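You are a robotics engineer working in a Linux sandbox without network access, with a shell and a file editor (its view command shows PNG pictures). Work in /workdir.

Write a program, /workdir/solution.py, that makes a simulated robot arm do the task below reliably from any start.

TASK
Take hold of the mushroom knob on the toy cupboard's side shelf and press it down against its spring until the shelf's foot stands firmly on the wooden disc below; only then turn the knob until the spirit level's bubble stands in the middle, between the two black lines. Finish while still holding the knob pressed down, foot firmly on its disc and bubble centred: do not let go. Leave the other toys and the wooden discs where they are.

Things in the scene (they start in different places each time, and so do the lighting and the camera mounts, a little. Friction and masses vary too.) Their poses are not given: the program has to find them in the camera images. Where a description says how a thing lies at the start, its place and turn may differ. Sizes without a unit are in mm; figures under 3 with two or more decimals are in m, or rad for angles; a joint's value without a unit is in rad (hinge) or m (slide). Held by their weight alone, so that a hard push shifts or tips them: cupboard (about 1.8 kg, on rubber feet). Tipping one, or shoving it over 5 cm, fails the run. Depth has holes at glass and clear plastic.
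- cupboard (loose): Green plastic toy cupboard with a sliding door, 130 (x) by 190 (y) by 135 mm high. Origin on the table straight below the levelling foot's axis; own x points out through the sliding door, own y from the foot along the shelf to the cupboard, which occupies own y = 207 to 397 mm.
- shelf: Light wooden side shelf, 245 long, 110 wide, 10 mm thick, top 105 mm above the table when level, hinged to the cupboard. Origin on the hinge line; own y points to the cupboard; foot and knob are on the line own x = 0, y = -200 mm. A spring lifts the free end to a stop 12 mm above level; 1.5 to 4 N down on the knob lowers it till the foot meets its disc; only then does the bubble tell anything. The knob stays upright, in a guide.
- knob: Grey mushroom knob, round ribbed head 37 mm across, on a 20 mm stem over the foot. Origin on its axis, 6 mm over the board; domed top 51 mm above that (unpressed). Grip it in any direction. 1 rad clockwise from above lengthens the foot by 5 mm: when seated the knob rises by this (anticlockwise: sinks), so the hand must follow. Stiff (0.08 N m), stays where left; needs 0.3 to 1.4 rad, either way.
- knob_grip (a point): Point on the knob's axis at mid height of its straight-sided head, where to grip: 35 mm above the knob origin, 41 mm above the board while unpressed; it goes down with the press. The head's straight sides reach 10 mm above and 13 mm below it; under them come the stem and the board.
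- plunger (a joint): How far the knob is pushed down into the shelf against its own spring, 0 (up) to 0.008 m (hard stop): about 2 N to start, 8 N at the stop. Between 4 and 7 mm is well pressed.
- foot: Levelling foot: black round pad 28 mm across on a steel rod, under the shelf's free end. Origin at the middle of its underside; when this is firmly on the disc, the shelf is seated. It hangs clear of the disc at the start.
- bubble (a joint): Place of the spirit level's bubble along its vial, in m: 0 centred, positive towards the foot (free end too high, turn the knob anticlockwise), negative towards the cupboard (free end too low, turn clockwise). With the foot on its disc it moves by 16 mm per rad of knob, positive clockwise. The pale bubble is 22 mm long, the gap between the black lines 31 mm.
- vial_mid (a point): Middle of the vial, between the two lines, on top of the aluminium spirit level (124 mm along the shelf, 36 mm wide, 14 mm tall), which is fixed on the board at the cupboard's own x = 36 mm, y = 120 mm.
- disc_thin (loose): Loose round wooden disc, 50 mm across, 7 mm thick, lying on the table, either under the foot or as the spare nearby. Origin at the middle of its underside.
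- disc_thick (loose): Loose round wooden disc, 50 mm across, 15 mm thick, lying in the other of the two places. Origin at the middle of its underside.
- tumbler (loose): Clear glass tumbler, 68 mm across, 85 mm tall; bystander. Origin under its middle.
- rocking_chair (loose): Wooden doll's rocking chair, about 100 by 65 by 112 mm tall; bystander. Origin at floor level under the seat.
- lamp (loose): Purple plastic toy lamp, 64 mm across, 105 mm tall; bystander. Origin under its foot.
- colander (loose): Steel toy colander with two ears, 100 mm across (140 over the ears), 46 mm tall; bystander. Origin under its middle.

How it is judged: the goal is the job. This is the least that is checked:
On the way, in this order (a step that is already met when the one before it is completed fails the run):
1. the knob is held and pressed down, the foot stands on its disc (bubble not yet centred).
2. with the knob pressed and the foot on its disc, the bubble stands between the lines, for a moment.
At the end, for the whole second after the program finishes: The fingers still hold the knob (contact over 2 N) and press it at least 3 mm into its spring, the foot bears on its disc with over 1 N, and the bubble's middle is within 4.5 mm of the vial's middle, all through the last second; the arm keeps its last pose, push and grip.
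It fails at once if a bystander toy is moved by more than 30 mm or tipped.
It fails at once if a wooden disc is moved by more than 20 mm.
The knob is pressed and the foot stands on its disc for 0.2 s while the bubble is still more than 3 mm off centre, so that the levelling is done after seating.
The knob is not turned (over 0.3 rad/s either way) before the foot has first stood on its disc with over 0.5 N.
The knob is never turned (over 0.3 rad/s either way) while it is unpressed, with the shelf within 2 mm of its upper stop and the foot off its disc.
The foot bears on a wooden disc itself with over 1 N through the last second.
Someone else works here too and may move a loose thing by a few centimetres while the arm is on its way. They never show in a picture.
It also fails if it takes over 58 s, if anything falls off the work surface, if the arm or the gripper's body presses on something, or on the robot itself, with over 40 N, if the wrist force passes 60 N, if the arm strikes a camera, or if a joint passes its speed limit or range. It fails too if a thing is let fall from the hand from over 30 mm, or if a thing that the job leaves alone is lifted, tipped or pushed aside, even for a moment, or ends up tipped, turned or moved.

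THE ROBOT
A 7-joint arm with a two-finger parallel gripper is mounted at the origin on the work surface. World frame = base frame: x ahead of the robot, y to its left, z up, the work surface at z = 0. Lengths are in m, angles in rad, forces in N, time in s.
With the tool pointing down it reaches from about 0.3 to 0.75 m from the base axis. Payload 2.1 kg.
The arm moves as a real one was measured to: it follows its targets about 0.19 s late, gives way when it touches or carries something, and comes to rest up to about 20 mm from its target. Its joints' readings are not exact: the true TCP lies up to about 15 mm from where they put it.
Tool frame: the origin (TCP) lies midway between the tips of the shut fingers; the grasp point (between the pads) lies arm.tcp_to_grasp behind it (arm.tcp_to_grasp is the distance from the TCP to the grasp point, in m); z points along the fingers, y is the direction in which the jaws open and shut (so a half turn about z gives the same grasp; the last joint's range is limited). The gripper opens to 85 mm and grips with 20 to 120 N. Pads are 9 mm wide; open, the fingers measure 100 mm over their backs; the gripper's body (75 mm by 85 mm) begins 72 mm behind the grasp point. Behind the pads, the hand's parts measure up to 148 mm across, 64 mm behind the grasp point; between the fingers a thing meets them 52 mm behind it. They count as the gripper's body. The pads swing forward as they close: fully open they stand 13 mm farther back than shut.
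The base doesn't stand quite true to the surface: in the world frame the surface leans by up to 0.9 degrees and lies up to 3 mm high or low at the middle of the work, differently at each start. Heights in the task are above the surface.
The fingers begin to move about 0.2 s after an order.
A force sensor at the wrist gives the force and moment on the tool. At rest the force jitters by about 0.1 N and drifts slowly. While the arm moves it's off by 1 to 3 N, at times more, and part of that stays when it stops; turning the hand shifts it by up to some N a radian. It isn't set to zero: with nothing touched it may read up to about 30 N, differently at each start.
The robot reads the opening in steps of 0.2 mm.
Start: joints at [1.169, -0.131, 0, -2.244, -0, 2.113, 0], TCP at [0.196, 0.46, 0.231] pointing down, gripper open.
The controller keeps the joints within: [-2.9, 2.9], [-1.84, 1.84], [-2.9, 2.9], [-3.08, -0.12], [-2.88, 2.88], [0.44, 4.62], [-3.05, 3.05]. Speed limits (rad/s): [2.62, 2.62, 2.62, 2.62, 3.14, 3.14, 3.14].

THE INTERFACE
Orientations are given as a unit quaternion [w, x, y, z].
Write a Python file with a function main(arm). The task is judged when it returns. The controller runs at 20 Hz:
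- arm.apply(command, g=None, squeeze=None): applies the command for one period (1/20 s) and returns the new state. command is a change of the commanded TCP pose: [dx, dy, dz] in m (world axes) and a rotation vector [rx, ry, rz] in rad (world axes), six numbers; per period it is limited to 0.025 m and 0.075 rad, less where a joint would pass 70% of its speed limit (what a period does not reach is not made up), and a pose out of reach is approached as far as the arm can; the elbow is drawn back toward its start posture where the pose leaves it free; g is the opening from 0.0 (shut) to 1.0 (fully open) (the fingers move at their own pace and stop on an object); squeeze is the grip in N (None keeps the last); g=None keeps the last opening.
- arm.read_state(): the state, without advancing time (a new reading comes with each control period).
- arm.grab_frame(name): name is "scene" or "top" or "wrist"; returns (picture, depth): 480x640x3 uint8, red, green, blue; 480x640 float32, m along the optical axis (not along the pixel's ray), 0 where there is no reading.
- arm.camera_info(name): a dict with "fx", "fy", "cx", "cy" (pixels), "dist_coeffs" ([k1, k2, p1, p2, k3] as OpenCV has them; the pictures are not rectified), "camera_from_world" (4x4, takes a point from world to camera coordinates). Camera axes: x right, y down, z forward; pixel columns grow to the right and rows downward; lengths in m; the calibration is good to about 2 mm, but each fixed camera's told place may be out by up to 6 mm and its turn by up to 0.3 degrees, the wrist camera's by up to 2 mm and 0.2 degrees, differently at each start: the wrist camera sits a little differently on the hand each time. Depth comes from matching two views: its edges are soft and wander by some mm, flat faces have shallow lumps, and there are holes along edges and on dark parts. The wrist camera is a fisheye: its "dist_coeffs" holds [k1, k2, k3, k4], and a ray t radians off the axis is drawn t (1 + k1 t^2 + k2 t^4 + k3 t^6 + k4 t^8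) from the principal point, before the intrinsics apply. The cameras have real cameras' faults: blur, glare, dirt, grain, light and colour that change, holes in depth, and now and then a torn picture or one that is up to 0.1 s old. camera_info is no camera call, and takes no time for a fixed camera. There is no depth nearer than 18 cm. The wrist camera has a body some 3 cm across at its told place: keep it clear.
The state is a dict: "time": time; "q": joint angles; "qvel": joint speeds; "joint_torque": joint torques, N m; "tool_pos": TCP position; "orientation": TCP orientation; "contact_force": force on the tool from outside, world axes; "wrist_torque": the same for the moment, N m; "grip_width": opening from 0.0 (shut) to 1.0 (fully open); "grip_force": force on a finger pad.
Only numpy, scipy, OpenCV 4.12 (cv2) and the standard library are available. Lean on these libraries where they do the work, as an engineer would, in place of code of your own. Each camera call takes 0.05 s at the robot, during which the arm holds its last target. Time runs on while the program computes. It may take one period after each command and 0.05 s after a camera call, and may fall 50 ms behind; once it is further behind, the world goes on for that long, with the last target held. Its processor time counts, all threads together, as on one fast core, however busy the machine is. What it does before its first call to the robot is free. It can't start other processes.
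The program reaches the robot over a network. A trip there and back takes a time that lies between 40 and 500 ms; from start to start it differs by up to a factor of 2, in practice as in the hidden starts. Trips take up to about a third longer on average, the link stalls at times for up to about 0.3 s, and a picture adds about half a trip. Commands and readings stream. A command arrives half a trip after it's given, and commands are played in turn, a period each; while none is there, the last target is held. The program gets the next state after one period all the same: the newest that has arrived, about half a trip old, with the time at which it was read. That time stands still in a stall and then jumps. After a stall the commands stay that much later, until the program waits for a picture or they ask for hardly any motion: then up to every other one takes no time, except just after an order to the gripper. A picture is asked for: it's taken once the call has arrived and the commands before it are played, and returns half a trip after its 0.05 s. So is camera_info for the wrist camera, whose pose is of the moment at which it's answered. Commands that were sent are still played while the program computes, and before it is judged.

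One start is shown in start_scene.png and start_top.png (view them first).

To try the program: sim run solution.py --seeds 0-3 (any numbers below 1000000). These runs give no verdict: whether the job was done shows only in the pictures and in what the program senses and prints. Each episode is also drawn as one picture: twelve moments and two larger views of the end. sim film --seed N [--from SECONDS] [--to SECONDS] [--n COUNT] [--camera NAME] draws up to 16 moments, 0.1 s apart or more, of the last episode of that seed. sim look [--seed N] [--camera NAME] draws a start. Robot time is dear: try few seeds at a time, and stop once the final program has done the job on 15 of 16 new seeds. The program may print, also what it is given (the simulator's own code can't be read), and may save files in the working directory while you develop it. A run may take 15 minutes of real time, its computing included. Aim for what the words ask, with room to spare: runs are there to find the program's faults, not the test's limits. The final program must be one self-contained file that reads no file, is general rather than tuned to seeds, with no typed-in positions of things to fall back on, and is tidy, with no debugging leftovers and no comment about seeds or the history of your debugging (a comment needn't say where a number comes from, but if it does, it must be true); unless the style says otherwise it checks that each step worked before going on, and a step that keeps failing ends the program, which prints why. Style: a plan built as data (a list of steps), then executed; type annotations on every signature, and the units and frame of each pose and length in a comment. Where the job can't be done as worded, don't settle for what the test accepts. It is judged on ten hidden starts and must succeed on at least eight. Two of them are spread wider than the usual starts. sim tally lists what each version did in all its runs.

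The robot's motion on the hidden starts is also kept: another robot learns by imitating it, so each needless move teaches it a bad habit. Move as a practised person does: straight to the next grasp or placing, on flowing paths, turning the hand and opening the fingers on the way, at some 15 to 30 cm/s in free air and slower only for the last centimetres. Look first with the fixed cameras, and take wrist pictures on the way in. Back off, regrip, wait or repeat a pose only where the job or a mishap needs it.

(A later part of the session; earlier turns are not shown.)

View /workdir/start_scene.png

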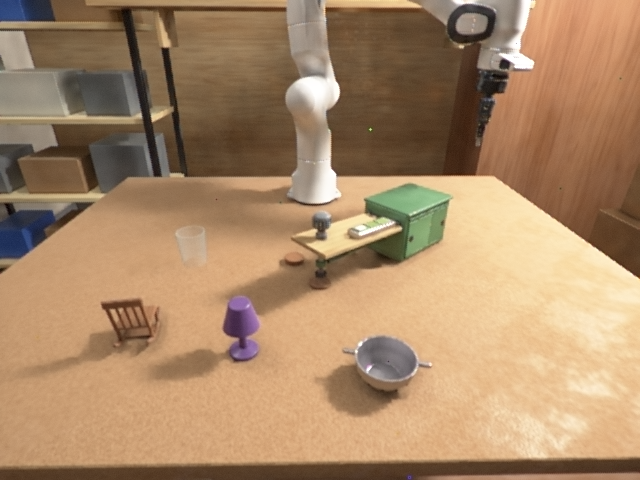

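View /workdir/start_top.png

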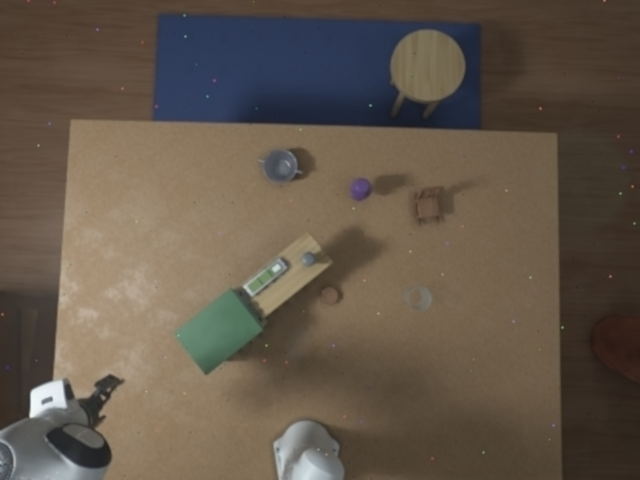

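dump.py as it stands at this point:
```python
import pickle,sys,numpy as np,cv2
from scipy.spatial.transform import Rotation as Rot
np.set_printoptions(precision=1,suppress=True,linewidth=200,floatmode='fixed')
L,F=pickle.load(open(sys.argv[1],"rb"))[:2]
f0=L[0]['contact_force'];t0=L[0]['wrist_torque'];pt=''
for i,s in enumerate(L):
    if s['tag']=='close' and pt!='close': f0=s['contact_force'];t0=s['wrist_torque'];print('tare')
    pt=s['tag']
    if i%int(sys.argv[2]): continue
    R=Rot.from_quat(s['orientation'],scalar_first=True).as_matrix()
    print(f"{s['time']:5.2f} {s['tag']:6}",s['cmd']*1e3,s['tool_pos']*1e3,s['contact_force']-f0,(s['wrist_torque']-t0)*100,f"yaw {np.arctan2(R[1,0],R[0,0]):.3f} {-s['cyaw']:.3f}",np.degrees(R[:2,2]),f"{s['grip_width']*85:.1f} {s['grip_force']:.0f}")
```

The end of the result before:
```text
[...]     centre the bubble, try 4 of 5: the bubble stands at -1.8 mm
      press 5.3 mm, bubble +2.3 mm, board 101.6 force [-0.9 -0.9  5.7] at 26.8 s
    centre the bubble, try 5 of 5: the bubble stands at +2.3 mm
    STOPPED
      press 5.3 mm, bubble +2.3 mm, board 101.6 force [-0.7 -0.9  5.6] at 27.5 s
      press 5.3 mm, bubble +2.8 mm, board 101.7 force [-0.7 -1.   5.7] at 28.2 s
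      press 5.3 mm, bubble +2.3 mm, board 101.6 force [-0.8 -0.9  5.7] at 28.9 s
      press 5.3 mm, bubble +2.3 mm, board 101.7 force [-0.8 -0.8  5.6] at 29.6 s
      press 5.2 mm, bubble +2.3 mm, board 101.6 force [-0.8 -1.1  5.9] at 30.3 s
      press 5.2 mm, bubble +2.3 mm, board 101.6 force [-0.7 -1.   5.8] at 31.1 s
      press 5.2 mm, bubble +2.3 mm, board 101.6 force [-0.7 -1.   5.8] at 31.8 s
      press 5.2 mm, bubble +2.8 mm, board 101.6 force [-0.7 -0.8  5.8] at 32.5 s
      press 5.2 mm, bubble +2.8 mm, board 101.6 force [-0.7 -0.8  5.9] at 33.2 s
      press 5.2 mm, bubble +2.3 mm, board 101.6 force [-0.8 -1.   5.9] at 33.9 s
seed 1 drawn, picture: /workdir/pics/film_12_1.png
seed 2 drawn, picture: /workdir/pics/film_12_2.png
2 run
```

View /workdir/pics/film_12_2.png

```bash
cd /workdir; ls -la data | grep ' r'; python3 dump.py data/r5757.pkl 3 | awk '($1>3.0 && $1<10.5)||($1>17&&$1<23)' | cut -c1-150
```

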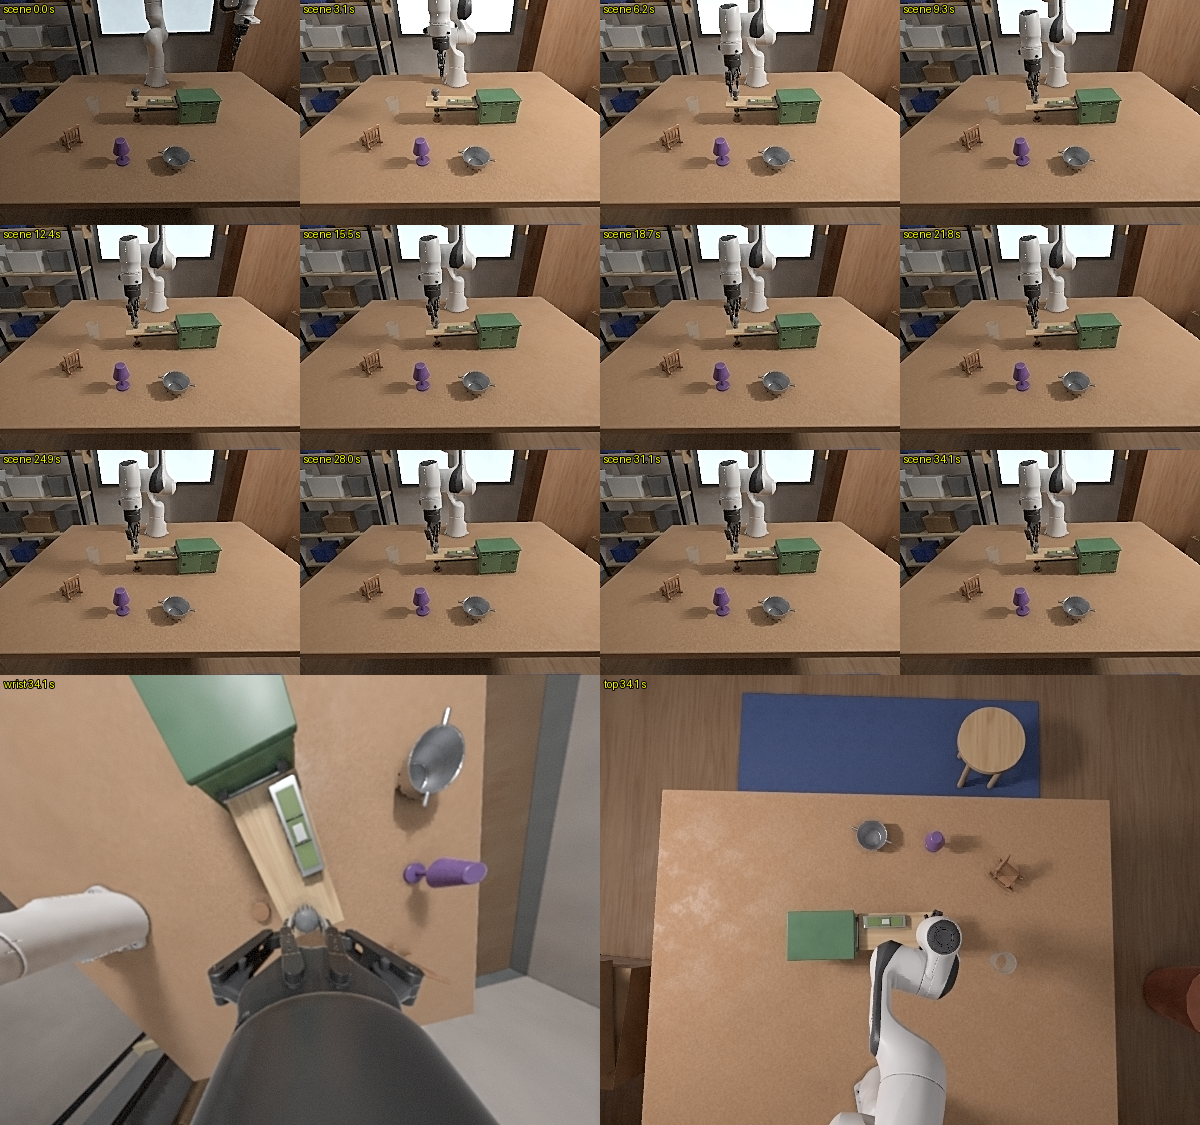

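```text
-rw-r--r-- 1 agent agent 67108864 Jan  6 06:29 r4963.pkl
-rw-r--r-- 1 agent agent 60488229 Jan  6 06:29 r5757.pkl
 3.01 reach  [554.4 -82.6 208.0] [499.6 -21.2 210.0] [-1.5  0.9 -0.1] [ 19.9 -17.1  18.7] yaw -1.188 -1.535 [-0.9 -0.5] 84.9 0
 3.16 reach  [ 568.8 -104.3  207.1] [523.3 -54.9 208.2] [ 0.1 -0.1  0.0] [ 17.2 -18.9  22.7] yaw -1.357 -1.643 [-0.6 -0.5] 84.9 0
 3.31 reach  [ 576.6 -116.2  206.6] [545.4 -85.3 205.6] [-0.6  1.0 -0.2] [ 12.8 -22.4  25.6] yaw -1.504 -1.702 [-0.2 -0.6] 84.9 0
 3.46 reach  [ 579.2 -120.2  206.4] [ 562.2 -107.8  202.3] [-0.3  0.2  0.3] [ 12.2 -24.3  29.7] yaw -1.610 -1.722 [-0.1 -0.8] 84.9 0
 3.62 reach  [ 579.4 -120.4  206.4] [ 572.1 -121.4  199.7] [-0.0  0.2 -0.7] [ 12.1 -25.9  30.5] yaw -1.673 -1.723 [-0.3 -1.0] 84.9 0
 3.76 reach  [ 579.4 -120.4  206.4] [ 576.2 -125.2  198.9] [-0.2  0.8 -0.6] [ 15.4 -25.4  30.2] yaw -1.694 -1.723 [-0.4 -1.1] 84.9 0
 4.12 close  [ 580.3 -121.5  204.6] [ 578.2 -123.0  199.4] [0.0 0.0 0.0] [-0.6 -0.7 -0.9] yaw -1.702 -1.725 [-0.4 -0.9] 84.9 0
 4.26 close  [ 584.7 -126.4  195.3] [ 578.2 -123.0  199.2] [ 0.1 -0.2 -0.0] [-0.7 -1.8 -0.8] yaw -1.702 -1.734 [-0.4 -0.8] 84.9 0
 4.42 close  [ 589.2 -131.4  181.6] [ 577.7 -123.7  197.9] [ 0.1 -0.1  0.4] [-0.7 -1.3 -1.4] yaw -1.706 -1.742 [-0.5 -0.7] 84.9 0
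 4.57 close  [ 591.6 -133.3  166.6] [ 576.4 -127.6  191.8] [0.4 0.0 0.6] [-0.1  0.7  0.6] yaw -1.713 -1.744 [-1.0 -0.6] 84.9 0
 4.72 close  [ 594.7 -134.4  154.3] [ 578.8 -132.9  179.5] [ 0.3 -0.5  0.3] [-3.9 -1.5 -1.4] yaw -1.721 -1.745 [-1.1 -0.8] 84.9 0
 4.87 close  [ 597.5 -134.6  149.7] [ 583.3 -135.9  164.0] [ 0.4 -0.2 -0.1] [-1.9 -1.9 -0.3] yaw -1.724 -1.745 [-1.0 -1.0] 84.9 0
 5.03 close  [ 598.7 -134.2  148.2] [ 587.9 -136.7  149.8] [ 0.2 -0.3 -0.4] [-0.2 -3.1  1.4] yaw -1.724 -1.745 [-0.8 -1.1] 84.9 0
 5.17 close  [ 598.7 -133.6  149.1] [ 590.7 -136.7  143.7] [ 0.1 -0.0 -0.2] [-0.8 -2.3 -0.9] yaw -1.723 -1.745 [-0.5 -1.2] 84.9 0
 5.33 close  [ 597.8 -133.0  151.3] [ 592.9 -136.4  143.1] [-0.1 -0.1  0.2] [-3.6  0.4  1.3] yaw -1.723 -1.745 [-0.1 -1.1] 84.9 0
 5.46 close  [ 596.2 -132.6  153.6] [ 594.2 -136.2  143.2] [ 0.1 -0.3  0.1] [-3.1  0.3 -1.1] yaw -1.723 -1.745 [ 0.1 -1.0] 84.9 0
 5.62 close  [ 594.3 -132.2  155.9] [ 595.0 -135.9  143.2] [-0.1 -0.1 -0.0] [-1.6  0.7 -0.3] yaw -1.724 -1.745 [ 0.3 -0.9] 84.9 0
 5.77 close  [ 592.2 -132.0  158.1] [ 595.4 -135.4  144.3] [-0.1 -0.1 -0.1] [-2.8  1.1 -0.6] yaw -1.725 -1.744 [ 0.4 -0.7] 84.9 0
 5.92 close  [ 589.9 -131.9  159.7] [ 596.4 -135.0  147.0] [-0.2 -0.1 -0.1] [-2.8  2.8 -1.6] yaw -1.726 -1.743 [ 0.7 -0.6] 84.9 0
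 6.07 close  [ 587.3 -131.9  160.4] [ 596.5 -134.4  149.7] [ 0.4 -0.3  0.2] [-2.2  2.2  0.8] yaw -1.727 -1.742 [ 0.9 -0.5] 84.9 0
 6.21 close  [ 584.9 -132.2  160.3] [ 595.3 -133.6  151.3] [-0.1 -0.0  0.2] [-2.9  2.6 -0.7] yaw -1.728 -1.741 [ 1.0 -0.3] 84.9 0
 6.37 close  [ 582.9 -132.7  159.8] [ 593.0 -133.1  152.1] [-0.1 -0.2 -0.3] [-2.9  2.7 -0.7] yaw -1.728 -1.739 [ 1.0 -0.3] 84.9 0
 6.51 close  [ 581.8 -133.3  159.1] [ 590.7 -133.3  152.0] [ 0.5 -0.3  0.1] [-4.3  1.8  0.4] yaw -1.727 -1.738 [ 0.8 -0.5] 84.9 0
 6.66 close  [ 581.4 -133.8  158.5] [ 588.9 -133.7  151.4] [ 0.1 -0.1  0.0] [-2.3  1.3 -0.5] yaw -1.725 -1.737 [ 0.7 -0.7] 84.9 0
 6.82 close  [ 581.4 -134.0  158.4] [ 587.7 -134.1  150.7] [ 0.2  0.0 -0.2] [-1.0  1.9  0.1] yaw -1.724 -1.737 [ 0.5 -0.9] 84.9 0
 6.97 close  [ 581.4 -134.0  158.4] [ 587.2 -134.5  150.2] [ 0.4 -0.0  0.3] [-2.5  2.2 -0.8] yaw -1.723 -1.737 [ 0.4 -1.0] 84.9 0
 7.12 close  [ 581.4 -134.0  158.4] [ 587.2 -134.6  150.1] [ 0.2 -0.0 -0.0] [-1.1  0.2  0.9] yaw -1.722 -1.737 [ 0.4 -1.0] 74.1 0
 7.27 close  [ 581.4 -134.0  158.4] [ 587.1 -134.6  150.0] [ 0.4 -0.2 -0.0] [-1.2  0.8 -0.2] yaw -1.722 -1.737 [ 0.4 -1.0] 51.7 0
 7.42 close  [ 581.4 -134.0  158.4] [ 587.6 -135.1  150.7] [0.3 0.1 1.5] [19.8  2.0 -3.9] yaw -1.723 -1.737 [ 0.5 -1.1] 34.2 38
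 7.78 press  [ 581.4 -134.0  157.1] [ 587.6 -134.9  150.8] [ 0.8 -0.5  0.6] [ -6.7 -11.7  -3.7] yaw -1.724 -1.737 [ 0.5 -1.0] 34.2 38
 7.93 press  [ 581.4 -134.1  153.4] [ 587.6 -134.9  150.8] [ 0.9 -0.3  0.7] [ -7.2 -11.8  -3.3] yaw -1.724 -1.737 [ 0.5 -1.0] 34.2 38
 8.08 press  [ 581.4 -134.1  149.6] [ 587.6 -134.9  150.7] [ 1.2 -0.6  1.4] [-12.0 -21.4  -2.8] yaw -1.724 -1.737 [ 0.5 -1.0] 34.2 38
 8.23 press  [ 581.4 -134.2  145.9] [ 587.4 -135.0  150.5] [ 2.0 -0.5  1.7] [-16.0 -46.3  -3.4] yaw -1.724 -1.737 [ 0.5 -1.0] 34.2 38
 8.38 press  [ 581.4 -134.3  142.3] [ 587.2 -135.0  150.0] [ 2.3 -0.8  2.3] [-19.1 -57.6  -3.4] yaw -1.724 -1.737 [ 0.5 -1.0] 34.2 38
 8.53 press  [ 581.4 -134.3  138.8] [ 587.1 -135.0  148.3] [ 2.5 -0.8  2.2] [-20.6 -65.6  -3.8] yaw -1.724 -1.737 [ 0.7 -1.0] 34.2 38
 8.68 press  [ 581.5 -134.4  135.5] [ 587.0 -135.0  146.2] [ 2.8 -0.9  2.2] [-20.2 -68.4  -2.2] yaw -1.724 -1.737 [ 0.8 -1.0] 34.2 38
 8.83 press  [ 581.5 -134.4  132.3] [ 587.0 -135.0  143.4] [ 2.7 -0.9  2.8] [-18.0 -64.1  -3.5] yaw -1.724 -1.737 [ 0.8 -1.0] 34.2 38
 8.98 press  [ 581.5 -134.5  129.5] [ 586.9 -135.0  140.3] [ 2.4 -0.7  2.8] [-19.3 -55.2  -3.8] yaw -1.724 -1.737 [ 0.8 -1.0] 34.2 38
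 9.13 press  [ 581.5 -134.5  126.8] [ 586.7 -135.2  137.4] [ 2.5 -1.1  3.1] [-21.2 -57.5  -4.3] yaw -1.725 -1.737 [ 0.8 -1.1] 34.2 38
 9.28 press  [ 581.5 -134.6  124.7] [ 586.8 -135.6  134.9] [ 2.7 -0.8  3.2] [-20.7 -56.7  -4.3] yaw -1.725 -1.737 [ 0.8 -1.1] 34.2 38
 9.43 press  [ 581.5 -134.6  122.5] [ 586.8 -135.9  132.6] [ 2.7 -1.1  3.3] [-22.5 -56.5  -3.6] yaw -1.725 -1.737 [ 0.8 -1.1] 34.2 38
 9.59 press  [ 581.5 -134.6  120.5] [ 586.9 -135.9  130.7] [ 2.4 -0.8  4.4] [-15.7 -45.3  -1.8] yaw -1.725 -1.737 [ 0.8 -1.1] 34.2 38
 9.73 press  [ 581.5 -134.6  119.6] [ 586.9 -135.8  129.9] [ 2.3 -0.8  5.1] [-14.8 -41.5  -2.8] yaw -1.725 -1.737 [ 0.8 -1.1] 34.2 38
 9.88 press  [ 581.5 -134.6  119.6] [ 586.9 -135.8  129.4] [ 2.1 -0.9  5.3] [-14.1 -39.1  -3.4] yaw -1.725 -1.737 [ 0.9 -1.1] 34.2 38
10.25 confirm [ 581.5 -134.6  119.6] [ 586.9 -135.8  129.1] [ 2.0 -1.0  5.4] [-15.5 -38.7  -3.3] yaw -1.725 -1.737 [ 0.9 -1.1] 34.2 38
10.39 confirm [ 581.5 -134.6  119.6] [ 586.9 -135.8  129.1] [ 2.0 -1.0  5.3] [-15.3 -37.3  -3.4] yaw -1.725 -1.737 [ 0.9 -1.1] 34.2 38
17.08 confirm [ 581.5 -134.6  119.6] [ 586.9 -135.8  129.0] [ 2.0 -1.1  5.6] [-14.7 -36.8  -3.6] yaw -1.725 -1.737 [ 0.9 -1.1] 34.2 38
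17.23 confirm [ 581.5 -134.6  119.6] [ 586.9 -135.8  129.0] [ 2.1 -1.1  5.7] [-14.1 -36.9  -4.2] yaw -1.725 -1.737 [ 0.9 -1.1] 34.2 38
17.58 centre [ 581.5 -134.6  119.9] [ 586.9 -135.8  129.0] [ 2.2 -1.0  5.6] [-14.7 -37.4  -3.2] yaw -1.725 -1.740 [ 0.9 -1.1] 34.2 38
17.73 centre [ 581.5 -134.6  123.7] [ 586.9 -135.8  129.0] [ 2.1 -1.0  5.6] [-14.4 -36.6  -3.1] yaw -1.725 -1.778 [ 0.9 -1.1] 34.2 38
17.88 centre [ 581.5 -134.5  127.9] [ 586.9 -135.8  129.0] [ 2.3 -0.9  5.8] [-15.5 -35.6   9.3] yaw -1.733 -1.860 [ 0.9 -1.1] 34.2 38
18.03 centre [ 581.5 -134.5  128.9] [ 586.9 -135.8  129.0] [ 2.0 -0.6  5.6] [-11.3 -32.9  10.4] yaw -1.776 -1.950 [ 0.9 -1.1] 34.2 38
18.18 centre [ 581.5 -134.5  129.6] [ 587.1 -135.9  129.6] [ 1.2 -0.5  5.7] [-3.0 -2.4 11.9] yaw -1.852 -2.040 [ 0.9 -1.1] 34.2 38
18.33 centre [ 581.5 -134.5  130.1] [ 587.2 -135.9  130.0] [ 1.2 -0.3  5.4] [ 4.2  9.4 12.5] yaw -1.935 -2.130 [ 1.0 -1.1] 34.2 38
18.48 centre [ 581.5 -134.5  130.7] [ 587.3 -135.9  130.2] [ 0.4 -0.1  5.8] [11.9 15.2 13.9] yaw -2.022 -2.218 [ 1.0 -1.1] 34.2 38
18.62 centre [ 581.5 -134.4  131.2] [ 587.5 -135.8  130.6] [ 0.2 -0.1  5.5] [20.0 25.8 15.3] yaw -2.106 -2.274 [ 1.0 -1.2] 34.2 38
18.79 centre [ 581.5 -134.4  131.4] [ 587.6 -135.6  131.0] [-0.3  0.6  5.9] [28.4 38.9 15.9] yaw -2.196 -2.284 [ 1.0 -1.3] 34.2 38
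18.93 centre [ 581.5 -134.4  131.5] [ 587.7 -135.5  131.1] [-0.2  0.2  6.1] [30.4 44.6 16.2] yaw -2.241 -2.284 [ 1.0 -1.3] 34.2 38
19.08 centre [ 581.5 -134.4  131.7] [ 587.7 -135.6  131.2] [-0.2  0.3  5.8] [31.7 46.1 15.4] yaw -2.256 -2.284 [ 1.0 -1.3] 34.2 38
19.23 centre [ 581.5 -134.4  131.7] [ 587.8 -135.6  131.3] [-0.2  0.3  5.6] [32.6 48.4 16.9] yaw -2.260 -2.284 [ 1.1 -1.3] 34.2 38
19.59 end    [ 581.5 -134.4  131.7] [ 587.8 -135.6  131.3] [-0.2  0.2  5.7] [32.9 47.3 15.5] yaw -2.261 -2.284 [ 1.1 -1.3] 34.2 38
19.74 end    [ 581.5 -134.4  131.7] [ 587.8 -135.6  131.3] [-0.3  0.2  5.8] [31.1 46.5 16.7] yaw -2.262 -2.284 [ 1.1 -1.3] 34.2 38
19.89 end    [ 581.5 -134.4  131.7] [ 587.8 -135.6  131.3] [-0.3  0.5  5.5] [32.2 47.7 16.5] yaw -2.262 -2.284 [ 1.1 -1.3] 34.2 38
20.25 end    [ 581.5 -134.4  131.7] [ 587.8 -135.6  131.3] [-0.2  0.2  5.7] [33.3 48.6 16.2] yaw -2.262 -2.284 [ 1.1 -1.3] 34.2 38
20.40 end    [ 581.5 -134.4  131.7] [ 587.8 -135.6  131.3] [-0.4  0.1  5.7] [33.6 45.9 16.2] yaw -2.262 -2.284 [ 1.1 -1.3] 34.2 38
20.55 end    [ 581.5 -134.4  131.7] [ 587.8 -135.6  131.3] [-0.3  0.3  5.6] [33.0 49.1 16.7] yaw -2.262 -2.284 [ 1.1 -1.3] 34.2 38
20.71 end    [ 581.5 -134.4  131.7] [ 587.8 -135.6  131.3] [-0.2  0.3  5.6] [31.6 47.1 17.0] yaw -2.262 -2.284 [ 1.1 -1.3] 34.2 38
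21.05 end    [ 581.5 -134.4  131.7] [ 587.8 -135.6  131.3] [-0.3  0.2  5.7] [31.4 47.7 16.6] yaw -2.263 -2.284 [ 1.1 -1.3] 34.2 38
21.20 end    [ 581.5 -134.4  131.7] [ 587.8 -135.6  131.3] [-0.2  0.3  5.8] [32.3 47.2 16.9] yaw -2.263 -2.284 [ 1.1 -1.3] 34.2 38
21.35 end    [ 581.5 -134.4  131.7] [ 587.8 -135.6  131.3] [-0.3  0.3  5.7] [32.5 47.4 17.3] yaw -2.263 -2.284 [ 1.1 -1.3] 34.2 38
21.72 end    [ 581.5 -134.4  131.7] [ 587.8 -135.5  131.3] [-0.3  0.1  5.6] [27.8 47.1 17.2] yaw -2.263 -2.284 [ 1.1 -1.3] 34.2 38
21.86 end    [ 581.5 -134.4  131.7] [ 587.8 -135.5  131.3] [-0.4  0.3  5.9] [29.3 47.2 17.5] yaw -2.263 -2.284 [ 1.1 -1.3] 34.2 38
22.01 end    [ 581.5 -134.4  131.7] [ 587.8 -135.4  131.3] [-0.2  0.1  5.7] [26.4 48.2 17.7] yaw -2.263 -2.284 [ 1.1 -1.3] 34.2 38
22.37 end    [ 581.5 -134.4  131.7] [ 587.8 -135.4  131.3] [-0.3  0.1  5.8] [22.4 47.0 17.8] yaw -2.264 -2.284 [ 1.1 -1.3] 34.2 38
22.52 end    [ 581.5 -134.4  131.7] [ 587.8 -135.4  131.3] [-0.4 -0.1  5.8] [23.9 48.5 15.3] yaw -2.264 -2.284 [ 1.1 -1.3] 34.2 38
22.66 end    [ 581.5 -134.4  131.7] [ 587.8 -135.4  131.3] [-0.3  0.0  5.8] [21.2 50.3 17.3] yaw -2.264 -2.284 [ 1.1 -1.3] 34.2 38
22.81 end    [ 581.5 -134.4  131.7] [ 587.8 -135.4  131.3] [-0.2  0.1  5.8] [18.4 48.8 17.1] yaw -2.264 -2.284 [ 1.1 -1.3] 34.2 38
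```

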